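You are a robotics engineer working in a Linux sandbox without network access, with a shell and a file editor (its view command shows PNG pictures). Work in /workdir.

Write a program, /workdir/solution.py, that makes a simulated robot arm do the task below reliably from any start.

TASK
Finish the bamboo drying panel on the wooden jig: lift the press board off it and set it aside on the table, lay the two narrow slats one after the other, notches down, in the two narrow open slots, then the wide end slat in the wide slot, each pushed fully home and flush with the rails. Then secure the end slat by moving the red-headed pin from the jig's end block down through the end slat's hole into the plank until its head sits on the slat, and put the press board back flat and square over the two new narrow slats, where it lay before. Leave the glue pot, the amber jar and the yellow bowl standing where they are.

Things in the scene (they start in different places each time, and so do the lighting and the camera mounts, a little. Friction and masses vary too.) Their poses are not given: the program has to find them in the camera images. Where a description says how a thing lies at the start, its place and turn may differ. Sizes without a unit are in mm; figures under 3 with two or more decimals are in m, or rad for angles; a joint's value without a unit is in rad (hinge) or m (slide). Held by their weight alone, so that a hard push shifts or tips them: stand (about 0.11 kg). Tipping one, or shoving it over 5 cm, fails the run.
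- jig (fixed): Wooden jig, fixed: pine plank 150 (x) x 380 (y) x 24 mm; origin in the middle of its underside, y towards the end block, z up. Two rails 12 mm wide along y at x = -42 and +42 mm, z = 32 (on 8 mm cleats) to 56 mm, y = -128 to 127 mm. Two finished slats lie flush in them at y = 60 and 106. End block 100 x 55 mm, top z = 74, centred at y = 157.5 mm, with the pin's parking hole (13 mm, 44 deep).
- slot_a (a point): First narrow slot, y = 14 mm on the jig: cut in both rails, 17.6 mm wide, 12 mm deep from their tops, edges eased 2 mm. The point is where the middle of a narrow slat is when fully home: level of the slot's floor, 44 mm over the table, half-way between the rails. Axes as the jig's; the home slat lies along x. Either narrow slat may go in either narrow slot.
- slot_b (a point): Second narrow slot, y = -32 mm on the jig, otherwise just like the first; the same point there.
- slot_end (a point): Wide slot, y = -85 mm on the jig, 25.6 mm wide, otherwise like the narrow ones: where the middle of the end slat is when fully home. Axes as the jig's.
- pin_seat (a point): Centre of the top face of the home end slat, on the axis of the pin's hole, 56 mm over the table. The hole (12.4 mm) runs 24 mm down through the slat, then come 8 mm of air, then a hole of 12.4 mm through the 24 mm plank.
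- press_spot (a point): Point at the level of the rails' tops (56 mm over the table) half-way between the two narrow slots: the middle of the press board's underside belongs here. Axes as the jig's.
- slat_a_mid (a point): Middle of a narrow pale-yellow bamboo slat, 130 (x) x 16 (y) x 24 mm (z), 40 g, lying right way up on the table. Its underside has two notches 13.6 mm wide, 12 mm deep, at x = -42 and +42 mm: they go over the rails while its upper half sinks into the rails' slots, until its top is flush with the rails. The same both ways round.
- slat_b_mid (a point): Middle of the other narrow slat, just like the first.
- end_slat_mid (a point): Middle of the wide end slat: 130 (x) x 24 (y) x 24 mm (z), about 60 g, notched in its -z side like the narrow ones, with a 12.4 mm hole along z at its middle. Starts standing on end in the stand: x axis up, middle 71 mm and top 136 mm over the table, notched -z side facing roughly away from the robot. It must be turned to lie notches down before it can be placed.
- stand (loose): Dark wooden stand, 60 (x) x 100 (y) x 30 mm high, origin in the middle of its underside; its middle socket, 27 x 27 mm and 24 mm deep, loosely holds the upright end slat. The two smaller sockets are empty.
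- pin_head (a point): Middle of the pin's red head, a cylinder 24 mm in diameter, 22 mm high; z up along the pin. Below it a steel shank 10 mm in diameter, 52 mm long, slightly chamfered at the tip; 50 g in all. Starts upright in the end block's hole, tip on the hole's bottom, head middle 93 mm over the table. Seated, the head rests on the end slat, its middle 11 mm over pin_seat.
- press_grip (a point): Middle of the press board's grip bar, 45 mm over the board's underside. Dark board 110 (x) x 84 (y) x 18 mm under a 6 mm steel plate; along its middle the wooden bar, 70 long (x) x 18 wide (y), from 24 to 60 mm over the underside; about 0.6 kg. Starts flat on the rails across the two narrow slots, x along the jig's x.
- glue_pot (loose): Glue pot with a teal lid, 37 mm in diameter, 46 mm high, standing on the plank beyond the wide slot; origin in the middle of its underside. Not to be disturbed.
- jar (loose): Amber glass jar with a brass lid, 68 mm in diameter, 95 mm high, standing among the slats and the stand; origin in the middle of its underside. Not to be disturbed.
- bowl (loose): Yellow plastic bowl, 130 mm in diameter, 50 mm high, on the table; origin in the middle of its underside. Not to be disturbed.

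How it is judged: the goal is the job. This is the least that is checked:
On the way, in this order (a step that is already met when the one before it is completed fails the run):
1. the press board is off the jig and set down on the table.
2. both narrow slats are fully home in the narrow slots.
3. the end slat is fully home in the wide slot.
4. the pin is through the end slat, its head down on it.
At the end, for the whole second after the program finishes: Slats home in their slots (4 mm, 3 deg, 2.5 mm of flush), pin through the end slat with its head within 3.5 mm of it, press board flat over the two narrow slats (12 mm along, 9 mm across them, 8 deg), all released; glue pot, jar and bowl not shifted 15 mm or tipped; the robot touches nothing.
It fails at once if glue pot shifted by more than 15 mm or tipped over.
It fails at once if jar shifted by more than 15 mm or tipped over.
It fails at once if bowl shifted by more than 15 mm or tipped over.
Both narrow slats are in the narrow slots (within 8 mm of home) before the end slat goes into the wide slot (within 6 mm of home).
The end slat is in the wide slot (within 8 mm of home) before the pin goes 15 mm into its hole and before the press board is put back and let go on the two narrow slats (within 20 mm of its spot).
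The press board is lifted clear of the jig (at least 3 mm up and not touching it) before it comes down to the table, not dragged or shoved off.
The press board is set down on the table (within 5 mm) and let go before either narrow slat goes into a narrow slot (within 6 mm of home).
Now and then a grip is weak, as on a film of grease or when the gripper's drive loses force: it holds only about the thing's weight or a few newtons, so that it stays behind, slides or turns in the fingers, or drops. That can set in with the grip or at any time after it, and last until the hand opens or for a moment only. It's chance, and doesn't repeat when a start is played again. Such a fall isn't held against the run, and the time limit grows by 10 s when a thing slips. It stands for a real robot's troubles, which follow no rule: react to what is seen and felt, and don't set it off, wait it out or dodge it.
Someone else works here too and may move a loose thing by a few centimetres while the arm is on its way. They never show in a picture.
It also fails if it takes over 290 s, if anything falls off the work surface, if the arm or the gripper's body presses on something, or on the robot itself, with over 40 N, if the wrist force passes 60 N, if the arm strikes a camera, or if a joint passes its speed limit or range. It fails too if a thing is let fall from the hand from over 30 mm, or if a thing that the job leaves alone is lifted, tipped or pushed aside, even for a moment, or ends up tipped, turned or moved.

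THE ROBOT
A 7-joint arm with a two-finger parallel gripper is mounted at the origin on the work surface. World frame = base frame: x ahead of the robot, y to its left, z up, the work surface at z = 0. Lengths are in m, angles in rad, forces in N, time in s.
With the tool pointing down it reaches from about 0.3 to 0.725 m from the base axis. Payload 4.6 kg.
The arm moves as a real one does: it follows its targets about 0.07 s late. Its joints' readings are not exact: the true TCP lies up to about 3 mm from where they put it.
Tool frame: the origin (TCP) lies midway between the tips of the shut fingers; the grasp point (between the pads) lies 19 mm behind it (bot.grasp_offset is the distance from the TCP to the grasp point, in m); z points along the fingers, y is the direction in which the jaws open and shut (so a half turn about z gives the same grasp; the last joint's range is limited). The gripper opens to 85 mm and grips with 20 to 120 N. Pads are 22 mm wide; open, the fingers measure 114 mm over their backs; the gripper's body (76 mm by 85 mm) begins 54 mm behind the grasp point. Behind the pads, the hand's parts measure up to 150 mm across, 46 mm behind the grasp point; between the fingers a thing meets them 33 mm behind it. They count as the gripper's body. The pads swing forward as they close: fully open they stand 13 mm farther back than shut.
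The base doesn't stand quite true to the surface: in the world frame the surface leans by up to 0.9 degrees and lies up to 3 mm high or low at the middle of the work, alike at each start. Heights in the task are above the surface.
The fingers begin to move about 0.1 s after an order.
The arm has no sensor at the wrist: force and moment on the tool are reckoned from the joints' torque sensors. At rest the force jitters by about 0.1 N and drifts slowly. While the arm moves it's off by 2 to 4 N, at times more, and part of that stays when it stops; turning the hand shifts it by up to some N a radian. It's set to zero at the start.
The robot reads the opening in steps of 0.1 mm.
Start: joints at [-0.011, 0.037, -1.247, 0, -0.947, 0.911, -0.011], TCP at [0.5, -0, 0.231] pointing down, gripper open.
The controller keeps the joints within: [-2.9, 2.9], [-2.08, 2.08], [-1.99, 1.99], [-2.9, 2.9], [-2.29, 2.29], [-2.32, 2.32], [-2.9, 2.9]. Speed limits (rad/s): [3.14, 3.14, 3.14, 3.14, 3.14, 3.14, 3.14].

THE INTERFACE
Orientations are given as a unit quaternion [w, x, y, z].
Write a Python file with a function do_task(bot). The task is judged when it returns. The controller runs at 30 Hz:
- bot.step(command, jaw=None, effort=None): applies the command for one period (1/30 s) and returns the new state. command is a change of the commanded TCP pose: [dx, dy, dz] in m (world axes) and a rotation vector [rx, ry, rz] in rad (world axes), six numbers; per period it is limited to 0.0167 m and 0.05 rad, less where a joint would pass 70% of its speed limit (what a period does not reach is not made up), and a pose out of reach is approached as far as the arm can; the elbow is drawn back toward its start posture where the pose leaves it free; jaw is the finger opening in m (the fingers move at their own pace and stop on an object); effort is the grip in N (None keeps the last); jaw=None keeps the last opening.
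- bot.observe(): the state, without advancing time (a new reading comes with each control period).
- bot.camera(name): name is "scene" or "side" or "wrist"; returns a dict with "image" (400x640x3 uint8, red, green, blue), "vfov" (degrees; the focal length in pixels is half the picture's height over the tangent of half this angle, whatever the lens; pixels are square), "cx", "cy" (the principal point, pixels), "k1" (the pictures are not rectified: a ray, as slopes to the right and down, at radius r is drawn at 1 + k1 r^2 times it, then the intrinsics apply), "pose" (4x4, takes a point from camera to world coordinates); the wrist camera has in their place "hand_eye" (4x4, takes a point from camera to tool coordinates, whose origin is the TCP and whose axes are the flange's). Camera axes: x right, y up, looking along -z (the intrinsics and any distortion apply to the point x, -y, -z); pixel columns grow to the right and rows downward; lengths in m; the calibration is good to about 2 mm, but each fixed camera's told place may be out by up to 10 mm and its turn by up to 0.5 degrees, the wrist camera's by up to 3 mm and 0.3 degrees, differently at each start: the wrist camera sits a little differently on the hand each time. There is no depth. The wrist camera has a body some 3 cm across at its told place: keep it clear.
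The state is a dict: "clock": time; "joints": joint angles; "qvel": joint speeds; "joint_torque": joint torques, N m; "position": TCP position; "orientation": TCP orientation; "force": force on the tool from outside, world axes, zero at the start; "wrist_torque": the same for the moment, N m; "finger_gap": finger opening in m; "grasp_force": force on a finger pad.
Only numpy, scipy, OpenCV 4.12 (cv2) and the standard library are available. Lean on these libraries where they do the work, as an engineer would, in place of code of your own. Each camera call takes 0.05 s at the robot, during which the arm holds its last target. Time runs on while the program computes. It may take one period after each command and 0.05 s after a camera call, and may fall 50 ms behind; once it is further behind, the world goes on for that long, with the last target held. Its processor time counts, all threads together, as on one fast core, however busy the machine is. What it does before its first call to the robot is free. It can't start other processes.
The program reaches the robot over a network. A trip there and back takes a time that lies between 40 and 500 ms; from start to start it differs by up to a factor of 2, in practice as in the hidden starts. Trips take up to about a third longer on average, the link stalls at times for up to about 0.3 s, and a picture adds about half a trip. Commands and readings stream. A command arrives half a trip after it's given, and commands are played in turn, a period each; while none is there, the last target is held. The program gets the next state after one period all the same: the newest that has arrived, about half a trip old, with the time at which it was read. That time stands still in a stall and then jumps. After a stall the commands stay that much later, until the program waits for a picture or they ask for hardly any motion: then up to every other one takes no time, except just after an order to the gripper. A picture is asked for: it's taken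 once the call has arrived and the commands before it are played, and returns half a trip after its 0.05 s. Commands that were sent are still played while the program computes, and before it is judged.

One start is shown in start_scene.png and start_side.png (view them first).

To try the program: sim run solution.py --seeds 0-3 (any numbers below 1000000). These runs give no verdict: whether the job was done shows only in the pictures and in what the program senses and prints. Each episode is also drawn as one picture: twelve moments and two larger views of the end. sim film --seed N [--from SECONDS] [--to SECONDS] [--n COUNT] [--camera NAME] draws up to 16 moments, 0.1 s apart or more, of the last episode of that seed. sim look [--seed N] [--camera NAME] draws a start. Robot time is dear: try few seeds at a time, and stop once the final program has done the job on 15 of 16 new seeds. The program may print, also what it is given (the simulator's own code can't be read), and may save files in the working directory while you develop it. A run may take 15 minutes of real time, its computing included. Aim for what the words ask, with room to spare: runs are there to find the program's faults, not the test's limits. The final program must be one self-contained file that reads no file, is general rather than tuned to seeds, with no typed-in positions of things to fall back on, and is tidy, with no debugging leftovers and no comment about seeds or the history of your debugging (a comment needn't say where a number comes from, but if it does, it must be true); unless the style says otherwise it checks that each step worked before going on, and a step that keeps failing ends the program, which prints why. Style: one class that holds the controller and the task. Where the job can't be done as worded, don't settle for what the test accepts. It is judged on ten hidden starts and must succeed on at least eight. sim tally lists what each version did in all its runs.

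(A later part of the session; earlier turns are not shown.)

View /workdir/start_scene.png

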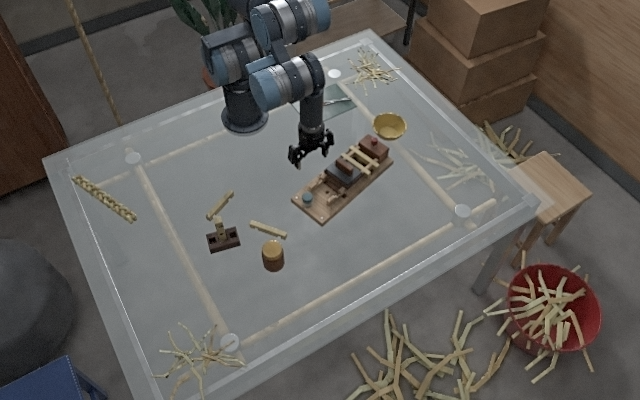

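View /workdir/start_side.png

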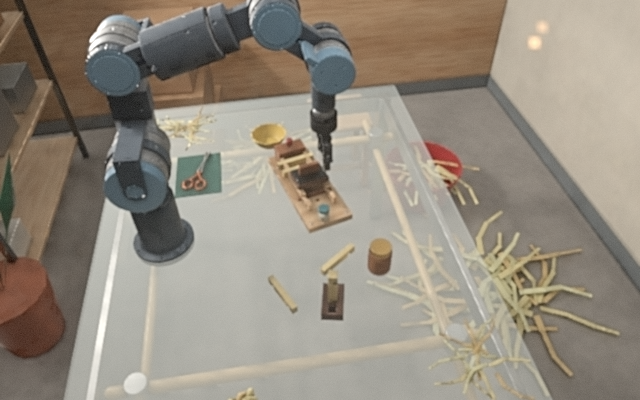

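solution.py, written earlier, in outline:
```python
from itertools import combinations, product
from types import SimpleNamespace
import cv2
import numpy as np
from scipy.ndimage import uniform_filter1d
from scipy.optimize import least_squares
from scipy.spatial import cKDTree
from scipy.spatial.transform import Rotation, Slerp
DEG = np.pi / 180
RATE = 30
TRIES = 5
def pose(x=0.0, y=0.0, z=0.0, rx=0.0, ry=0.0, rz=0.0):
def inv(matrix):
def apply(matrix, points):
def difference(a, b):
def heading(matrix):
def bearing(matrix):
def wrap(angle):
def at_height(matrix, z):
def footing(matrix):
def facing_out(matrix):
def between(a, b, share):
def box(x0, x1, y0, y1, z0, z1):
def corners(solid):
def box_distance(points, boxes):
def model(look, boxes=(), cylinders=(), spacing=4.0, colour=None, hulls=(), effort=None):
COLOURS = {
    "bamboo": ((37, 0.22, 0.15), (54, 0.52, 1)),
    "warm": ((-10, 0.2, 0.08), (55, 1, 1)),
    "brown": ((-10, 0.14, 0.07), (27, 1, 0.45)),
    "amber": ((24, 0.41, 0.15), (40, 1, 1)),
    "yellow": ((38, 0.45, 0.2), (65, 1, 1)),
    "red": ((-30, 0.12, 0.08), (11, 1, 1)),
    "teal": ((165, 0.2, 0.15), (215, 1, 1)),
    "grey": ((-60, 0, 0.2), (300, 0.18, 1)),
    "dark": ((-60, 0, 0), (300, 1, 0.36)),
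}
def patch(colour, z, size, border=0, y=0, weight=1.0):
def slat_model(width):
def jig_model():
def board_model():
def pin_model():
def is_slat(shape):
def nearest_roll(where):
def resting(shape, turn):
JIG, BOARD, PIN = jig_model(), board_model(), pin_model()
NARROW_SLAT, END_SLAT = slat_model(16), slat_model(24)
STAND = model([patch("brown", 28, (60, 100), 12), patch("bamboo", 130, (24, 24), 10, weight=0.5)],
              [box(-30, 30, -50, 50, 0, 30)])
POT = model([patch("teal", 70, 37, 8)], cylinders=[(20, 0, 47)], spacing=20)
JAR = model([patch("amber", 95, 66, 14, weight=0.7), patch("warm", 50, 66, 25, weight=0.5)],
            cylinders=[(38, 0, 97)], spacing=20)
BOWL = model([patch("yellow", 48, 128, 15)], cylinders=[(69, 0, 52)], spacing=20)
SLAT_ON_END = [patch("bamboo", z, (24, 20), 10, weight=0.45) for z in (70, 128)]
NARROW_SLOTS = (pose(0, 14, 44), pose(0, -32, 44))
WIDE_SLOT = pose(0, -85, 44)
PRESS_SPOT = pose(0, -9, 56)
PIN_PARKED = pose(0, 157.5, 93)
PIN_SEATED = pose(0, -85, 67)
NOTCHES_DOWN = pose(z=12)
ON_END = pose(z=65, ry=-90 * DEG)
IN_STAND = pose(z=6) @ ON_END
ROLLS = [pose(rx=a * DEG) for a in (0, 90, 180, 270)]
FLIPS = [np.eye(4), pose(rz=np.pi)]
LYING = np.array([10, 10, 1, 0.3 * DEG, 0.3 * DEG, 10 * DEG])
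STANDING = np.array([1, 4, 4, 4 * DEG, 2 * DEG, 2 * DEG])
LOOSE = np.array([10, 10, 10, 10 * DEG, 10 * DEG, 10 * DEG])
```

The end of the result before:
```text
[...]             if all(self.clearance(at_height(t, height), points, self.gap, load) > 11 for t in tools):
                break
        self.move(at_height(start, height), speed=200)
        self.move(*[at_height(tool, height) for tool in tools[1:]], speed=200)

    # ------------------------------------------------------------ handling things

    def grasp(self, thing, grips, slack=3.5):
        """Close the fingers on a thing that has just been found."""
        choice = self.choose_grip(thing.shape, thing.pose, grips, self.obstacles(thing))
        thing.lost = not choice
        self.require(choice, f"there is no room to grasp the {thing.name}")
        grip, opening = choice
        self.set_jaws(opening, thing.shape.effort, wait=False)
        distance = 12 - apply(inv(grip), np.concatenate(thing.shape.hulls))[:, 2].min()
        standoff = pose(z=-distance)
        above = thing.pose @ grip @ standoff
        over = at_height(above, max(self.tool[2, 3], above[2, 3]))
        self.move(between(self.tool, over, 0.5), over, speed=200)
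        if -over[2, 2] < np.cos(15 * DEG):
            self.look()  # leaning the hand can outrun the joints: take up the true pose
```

```bash
cd /workdir && mkdir -p ends && for s in $(seq 200 215); do for c in scene side; do p=$(sim film --seed $s --from 0 --to 290 --n 2 --camera $c | awk '{print $2}'); cp $p ends/${s}_$c.png; done; done; python3 -c "
import cv2;print(cv2.imread('ends/213_scene.png').shape)"
```

View /workdir/pics/part_6_213.png

```text
(450, 1200, 3)
```

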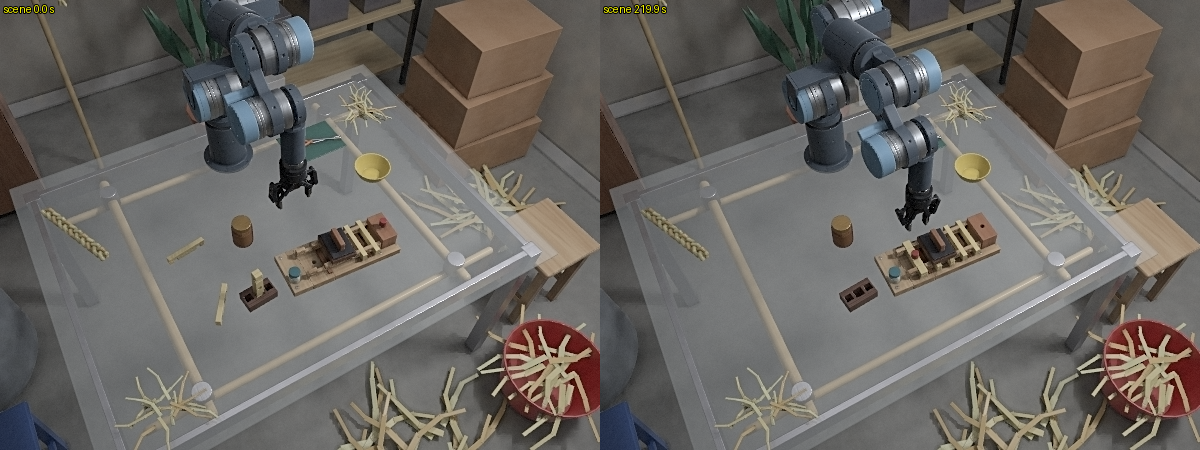

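```bash
cd /workdir && cat > diffs.py <<'E'
import cv2,numpy as np
for c in ('scene','side'):
    tiles=[]
    for s in range(200,216):
        im=cv2.imread(f'ends/{s}_{c}.png').astype(np.float32); a,b=im[:,:600],im[:,600:]
        d=np.abs(cv2.GaussianBlur(a-b,(0,0),0.8))
        t=np.clip(0.25*a+6*d,0,255).astype(np.uint8)
        t=t[130:360,130:470].copy() if c=='scene' else t[100:400,80:520].copy()
        cv2.putText(t,str(s),(4,14),0,0.5,(0,255,255),1); tiles.append(t)
    cv2.imwrite(f'd_{c}.png',np.vstack([np.hstack(tiles[i:i+4]) for i in range(0,16,4)]))
E
python3 diffs.py
```

View /workdir/d_scene.png

View /workdir/d_side.png

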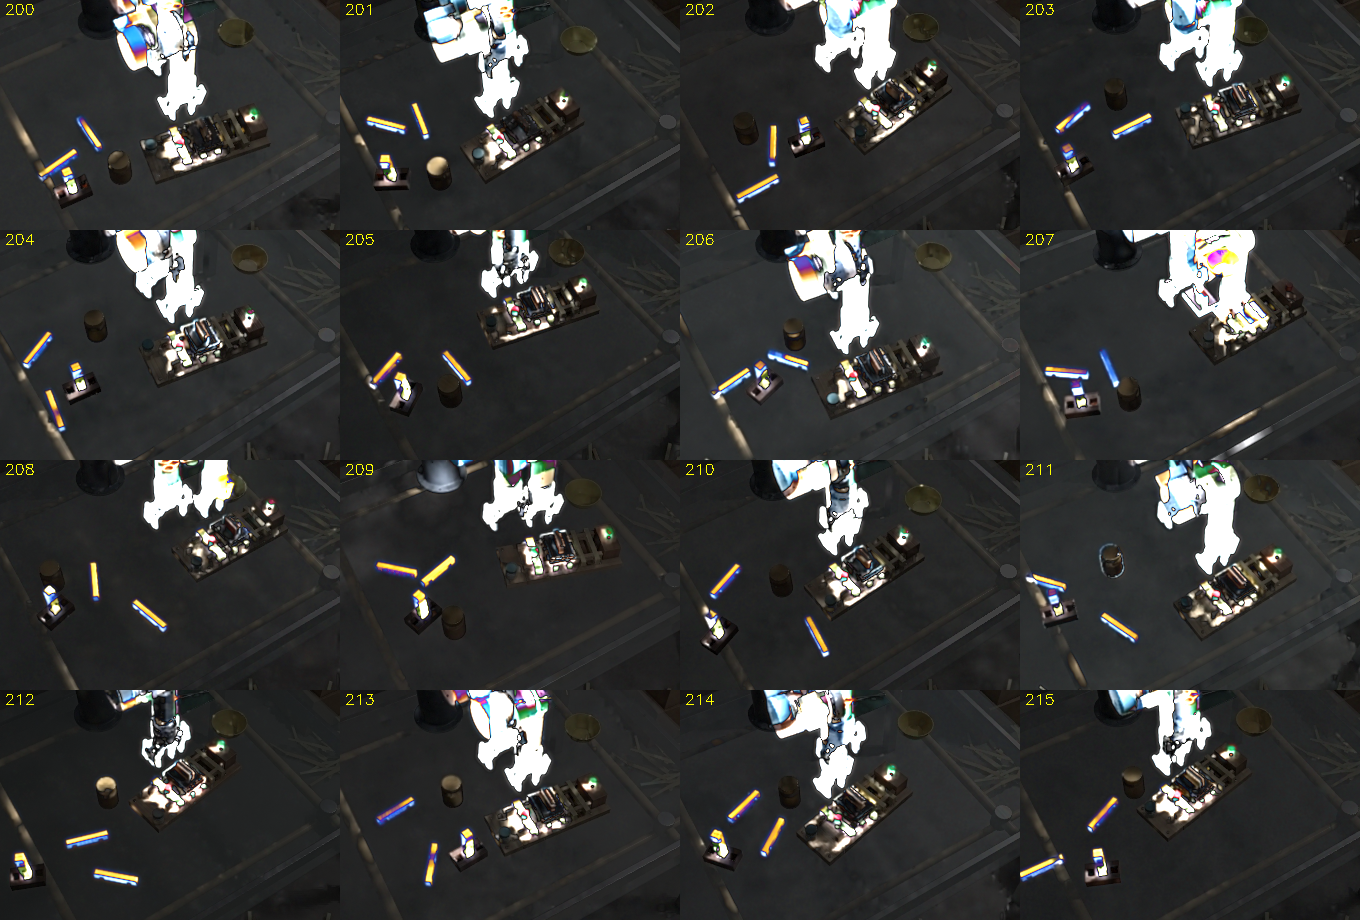

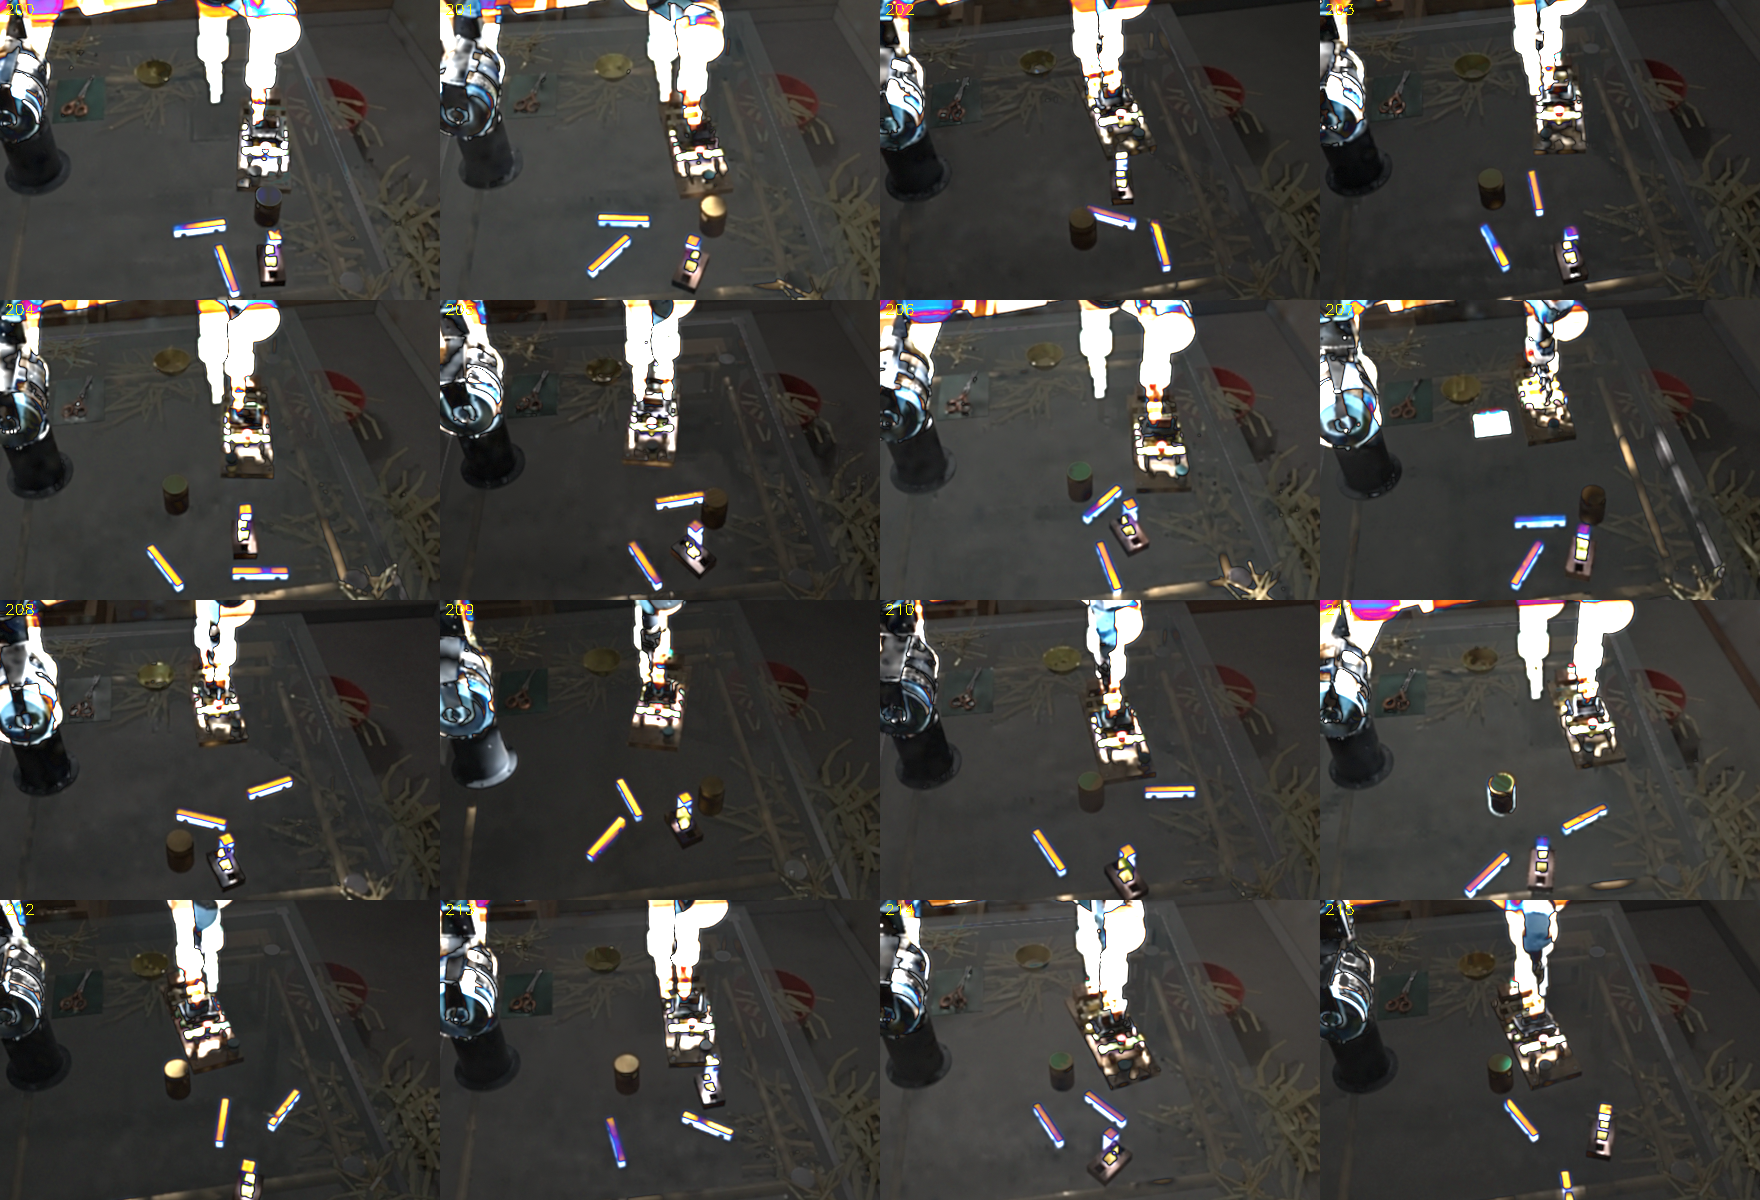

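```bash
cd /workdir && sim film --seed 211 --from 80 --to 112 --n 16 --camera side; sim film --seed 211 --from 80 --to 112 --n 16 --camera scene
```

```text
picture: /workdir/pics/part_39_211.png
picture: /workdir/pics/part_40_211.png
```

View /workdir/pics/part_39_211.png

View /workdir/pics/part_40_211.png

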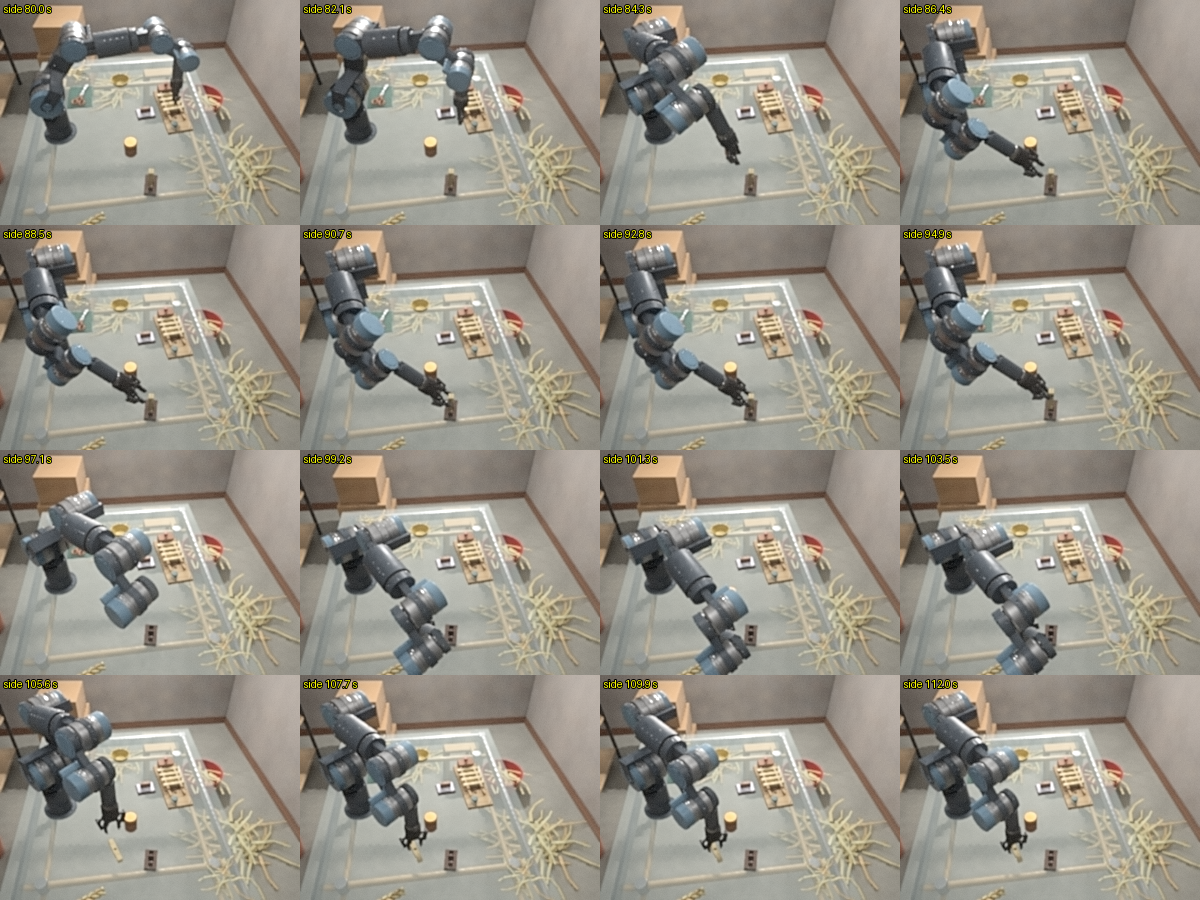

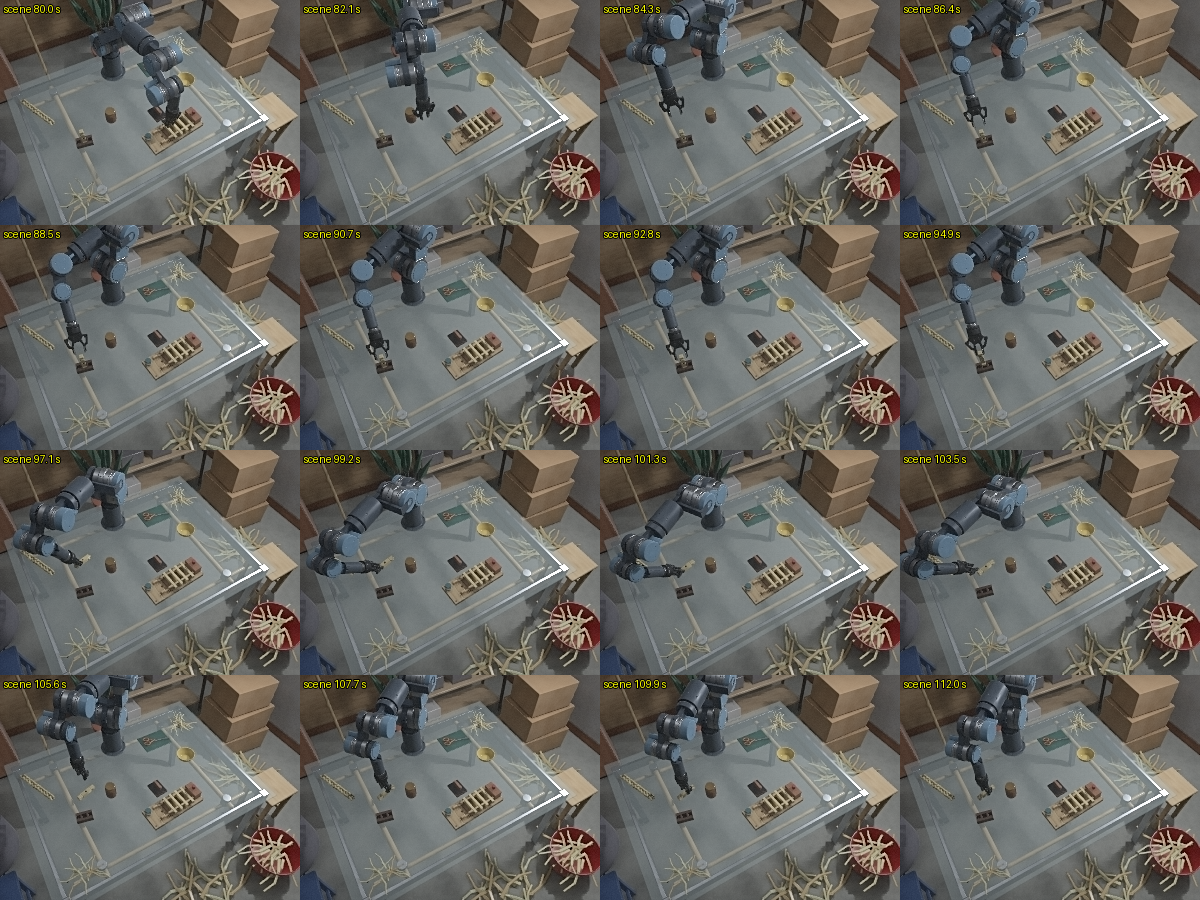

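```bash
cd /workdir && cat > jar.py <<'E'
import cv2,numpy as np,subprocess,sys
def fr(a,b):
    p=subprocess.run(f'sim film --seed 211 --from {a} --to {b} --n 2 --camera scene',shell=True,capture_output=True,text=True).stdout.split()[-1]
    im=cv2.imread(p); return im[:,:600],im[:,600:]
ref=None
ts=list(map(float,sys.argv[1:]))
ref=fr(0,1)[0]
for a,b in zip(ts[::2],ts[1::2]):
    for t,im in zip((a,b),fr(a,b)):
        g=lambda i:np.float32(cv2.cvtColor(i[208:252,204:240],cv2.COLOR_BGR2GRAY))
        try:
            cc,w=cv2.findTransformECC(g(ref),g(im),np.eye(2,3,dtype=np.float32),cv2.MOTION_TRANSLATION)
            print(t,round(cc,3),w[:,2].round(2))
        except Exception as e: print(t,'occl')
E
python3 jar.py 10 30 40 50 60 70 80 90 100 110 116 122 140 160
```

```text
10.0 0.999 [0.   0.04]
30.0 0.999 [0.01 0.02]
40.0 0.444 [1.82 1.28]
50.0 0.999 [-0.    0.01]
60.0 0.994 [-0.02 -0.11]
70.0 0.986 [-0.02 -0.1 ]
80.0 0.999 [0.02 0.01]
90.0 0.999 [0.01 0.01]
100.0 0.998 [ 0. -0.]
110.0 0.996 [-0.   -0.06]
116.0 0.828 [0.5  0.41]
122.0 0.946 [0.53 0.4 ]
140.0 0.945 [0.53 0.4 ]
160.0 0.945 [0.52 0.4 ]
```

```bash
cd /workdir && sim film --seed 211 --from 112 --to 117 --n 12 --camera wrist; sim film --seed 211 --from 113.5 --to 116 --n 6 --camera scene; sim film --seed 213 --from 48 --to 55 --n 12 --camera wrist
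```

```text
picture: /workdir/pics/part_49_211.png
picture: /workdir/pics/part_50_211.png
picture: /workdir/pics/part_51_213.png
```

View /workdir/pics/part_49_211.png

View /workdir/pics/part_50_211.png

View /workdir/pics/part_51_213.png

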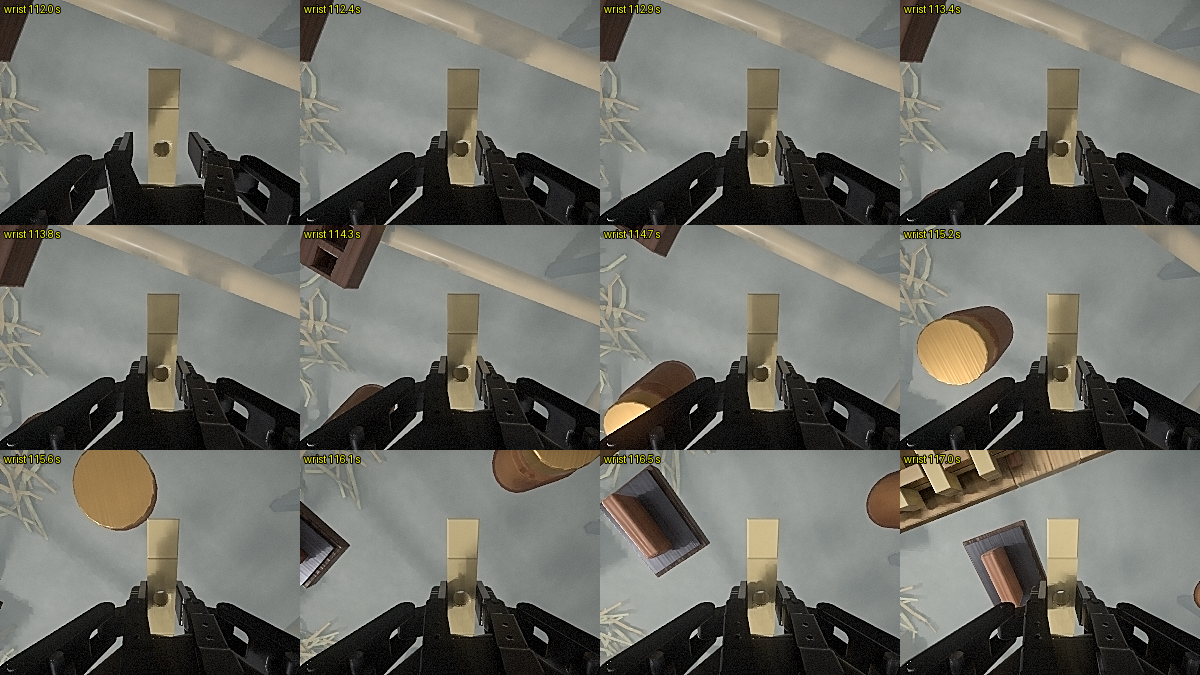

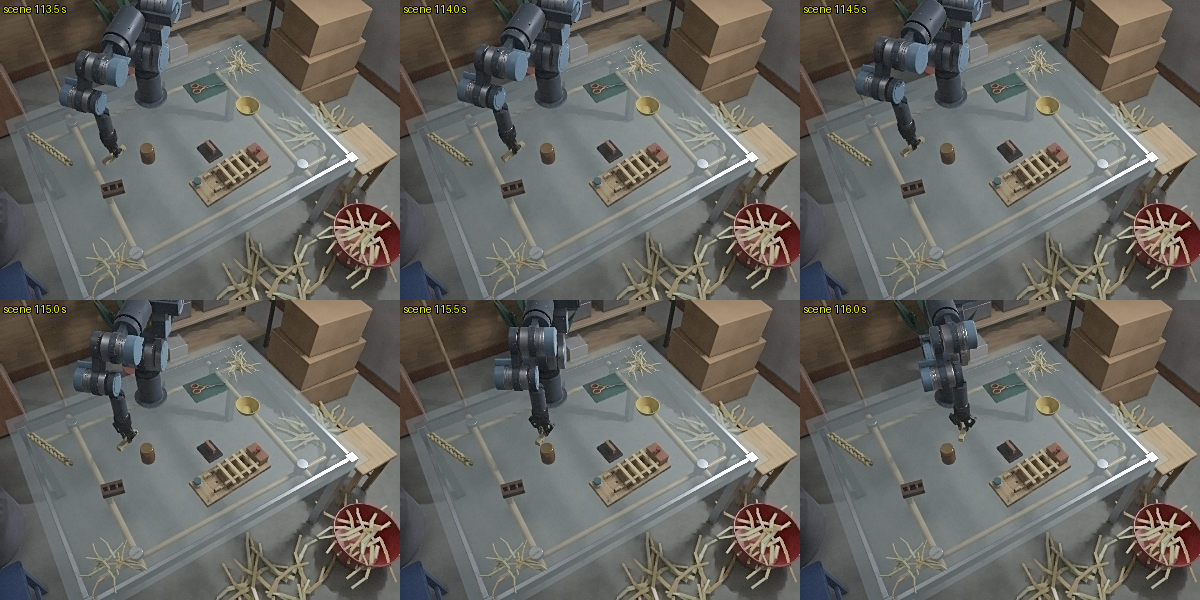

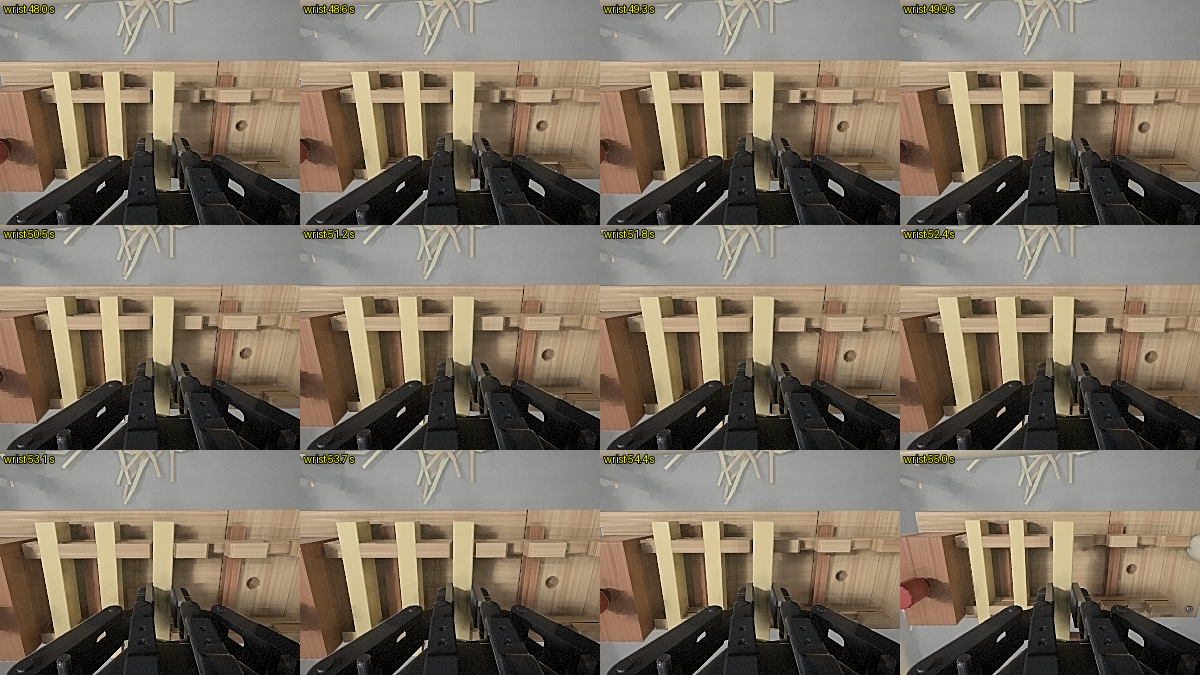

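```bash
cd /workdir && python3 - <<'E'
import solution as s, numpy as np
for n in ('JAR','BOWL','POT','STAND','JIG','BOARD','NARROW_SLAT','PIN'):
    m=getattr(s,n); c=m.cloud
    from scipy.spatial import cKDTree
    print(n,len(m.points),len(c),'worst gap in cloud',cKDTree(c).query(m.points)[0].max().round(1))
E
cat lib.py t5.py src/z_dev.py; sim film --seed 213 --from 47.5 --to 52.6 --n 2 --camera wrist;  sim film --seed 213 --from 104 --to 109.5 --n 12 --camera wrist
```

```text
JAR 360 99 worst gap in cloud 30.0
BOWL 240 96 worst gap in cloud 27.9
POT 210 57 worst gap in cloud 10.0
STAND 188 71 worst gap in cloud 11.9
JIG 1580 687 worst gap in cloud 12.2
BOARD 508 196 worst gap in cloud 9.2
NARROW_SLAT 320 94 worst gap in cloud 8.9
PIN 1200 302 worst gap in cloud 8.0
import pickle,sys
exec(open('dev.py').read())
def load(n):
    f=open(f'data/run_{n}.pkl','rb');L=[];P=[]
    while True:
        try:k,v=pickle.load(f)
        except Exception:break
        (L if k=='s' else P).append(v)
    return L,P
SH={'jig':JIG,'press board':BOARD,'pin':PIN,'pot':POT,'bowl':BOWL,'jar':JAR,'stand':STAND,'first slat':NARROW_SLAT,'second slat':NARROW_SLAT,'end slat':END_SLAT}
def restore(p):
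    b=PanelBuilder(SimpleNamespace(observe=lambda:p['s']));b.level=p['level'];b.hand_eye=p['he']
    for k,T in p['things'].items():b.add(k,SH[k],T)
    b.held=b.things.get(p['held']);b.in_hand=p['in_hand'];b.say=print
    return b,b.make_view(p['c'],p['s'])
def draw(b,v,img,items,S=2):
    o=cv2.resize(img[...,::-1],None,fx=S,fy=S,interpolation=cv2.INTER_CUBIC)
    for sh,T in items:
        e=b.find_edges(v,sh,T,2,[i for i in items if i[1] is not T])
        if e is None: continue
        for p,s in zip(b.project(v,apply(inv(b.camera_of(v))@T,e.points)),e.shift):
            cv2.circle(o,np.int32(np.round((p+.5)*S-.5)),1,(0,255,0) if abs(s)<.5 else (255,100,0) if abs(s)<1 else (0,0,255),-1)
    return o
def sheet(P,ids,cols=3,S=1,out='m.png'):
    ims=[]
    for i in ids:
        b,v=restore(P[i])
        if b.held:b.held.pose=b.tool_of(v)@b.in_hand
        o=draw(b,v,P[i]['c']['image'],[(t.shape,t.pose) for t in b.things.values()] if S>1 else [],S);cv2.putText(o,str(i),(5,20),0,.7,(0,0,255),2);ims.append(o)
    while len(ims)%cols:ims.append(ims[0]*0)
    cv2.imwrite(out,np.vstack([np.hstack(ims[i:i+cols]) for i in range(0,len(ims),cols)]))
def trace(L,t0,t1):
    for r,c,k in L:
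        if t0<=r['clock']<=t1:print(f"{r['clock']:.2f} cmd {c[2,3]:.2f} z {r['position'][2]*1e3:.2f}",r['force'],f"{r['finger_gap']*1e3:.1f} {r['grasp_force']:.0f}",k or '')
if __name__=='__main__':
    L,P=load(sys.argv[1])
    if sys.argv[2]=='t':trace(L,float(sys.argv[3]),float(sys.argv[4]))
    else:S=int(sys.argv[2]);sheet(P,[int(a) for a in sys.argv[3:]],3 if S==1 else 2,S)
from lib import *
import time
np.set_printoptions(precision=2)
R={}
def piv(a):return pose(z=-10)@pose(ry=a*DEG)@pose(z=10)
SL=[np.eye(4),pose(4),pose(-4),pose(10),pose(-10),pose(z=5),pose(z=9),pose(z=14),piv(8),piv(-8),piv(20),piv(-20),piv(60),piv(-60)]
def slipped(b,v,H):
    b.in_hand=H;b.say=lambda t:setattr(b,'last',t)
    try:b.check_held(v);return 0
    except RuntimeError:return 1
for n in sys.argv[1:]:
  L,P=load(n)
  for i,p in enumerate(P):
    if not p["held"] or np.allclose(p["in_hand"],np.eye(4)) or p["held"]=="pin": continue
    b,v=restore(p);t0=time.time()
    key=p['held'].replace('first','n').replace('second','n')+(' tilt' if abs(b.in_hand[2,2])<.9 else '')
    if slipped(b,v,b.in_hand):print(n,i,b.last)
    dt=time.time()-t0;H=b.in_hand
    R.setdefault(key,[]).append([slipped(b,v,inv(m)@H) for m in SL])
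print(dt)
for k,a in R.items(): print(k,len(a),np.mean(a,0))

import pickle, os, traceback, time
np.set_printoptions(precision=1, suppress=True, linewidth=170)
def vec(T):
    d = difference(np.eye(4), T); return np.r_[d[:3], d[3:] / DEG]
class Rec:
    def __init__(s, bot):
        s.bot, s.n = bot, -1
        s.name = f"data/run_{os.urandom(2).hex()}"; s.f = open(s.name + '.pkl', 'wb', buffering=0); s.t = open(s.name + '.txt', 'w', buffering=1); print(s.name)
    def observe(s): return s.bot.observe()
    def step(s, c, **k):
        r = s.bot.step(c, **k); s.f.write(pickle.dumps(('s', (r, s.b.command, k)))); return r
    def camera(s, n):
        c = s.bot.camera(n); b = s.b; s.n += 1
        s.f.write(pickle.dumps(('p', dict(c=c, s=s.bot.observe(), level=b.level, he=b.hand_eye, things={k: t.pose for k, t in b.things.items()}, held=b.held and b.held.name, in_hand=b.in_hand)))); return c
def do_task(bot):
    r = Rec(bot); b = r.b = PanelBuilder(r)
    def say(t):
        line = f"{b.state['clock']:5.1f} #{r.n} {t}"; r.t.write(line + '\n')
        if not t.startswith(' ') and (not t.endswith('done') or 'back' in t): print(line)
    b.say = say
    try: b.run()
    except Exception: say(traceback.format_exc()[-900:])

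FAULT = None
if FAULT:
    _carry = PanelBuilder.carry
    def carry(self, goal, load=None):
        key = self.held.name
        f = FAULT.get(key)
        if f and f[0] > 0: f[0] -= 1; f = None
        if not f: return _carry(self, goal, load)
        del FAULT[key]
        if f[1] == 'fake':
            _carry(self, goal, load); self.say('INJECT fake slip'); raise RuntimeError('fake slip')
        send, start = self.send, self.tool
        def spy(target):
            total = np.linalg.norm((goal - start)[:2, 3])
            if np.linalg.norm((goal - target)[:2, 3]) < (1 - f[1]) * total and not hasattr(spy, 'n'):
                spy.n = 0; self.say('INJECT drop'); self.state = self.bot.step(np.zeros(6), jaw=(self.gap + 5) / 1000)
            if hasattr(spy, 'n'):
                spy.n += 1
                if spy.n == 6: self.state = self.bot.step(np.zeros(6), jaw=0); self.send = send
            send(target)
        self.send = spy
        _carry(self, goal, load)
    PanelBuilder.carry = carry
picture: /workdir/pics/part_52_213.png
picture: /workdir/pics/part_53_213.png
```

View /workdir/pics/part_52_213.png

View /workdir/pics/part_53_213.png

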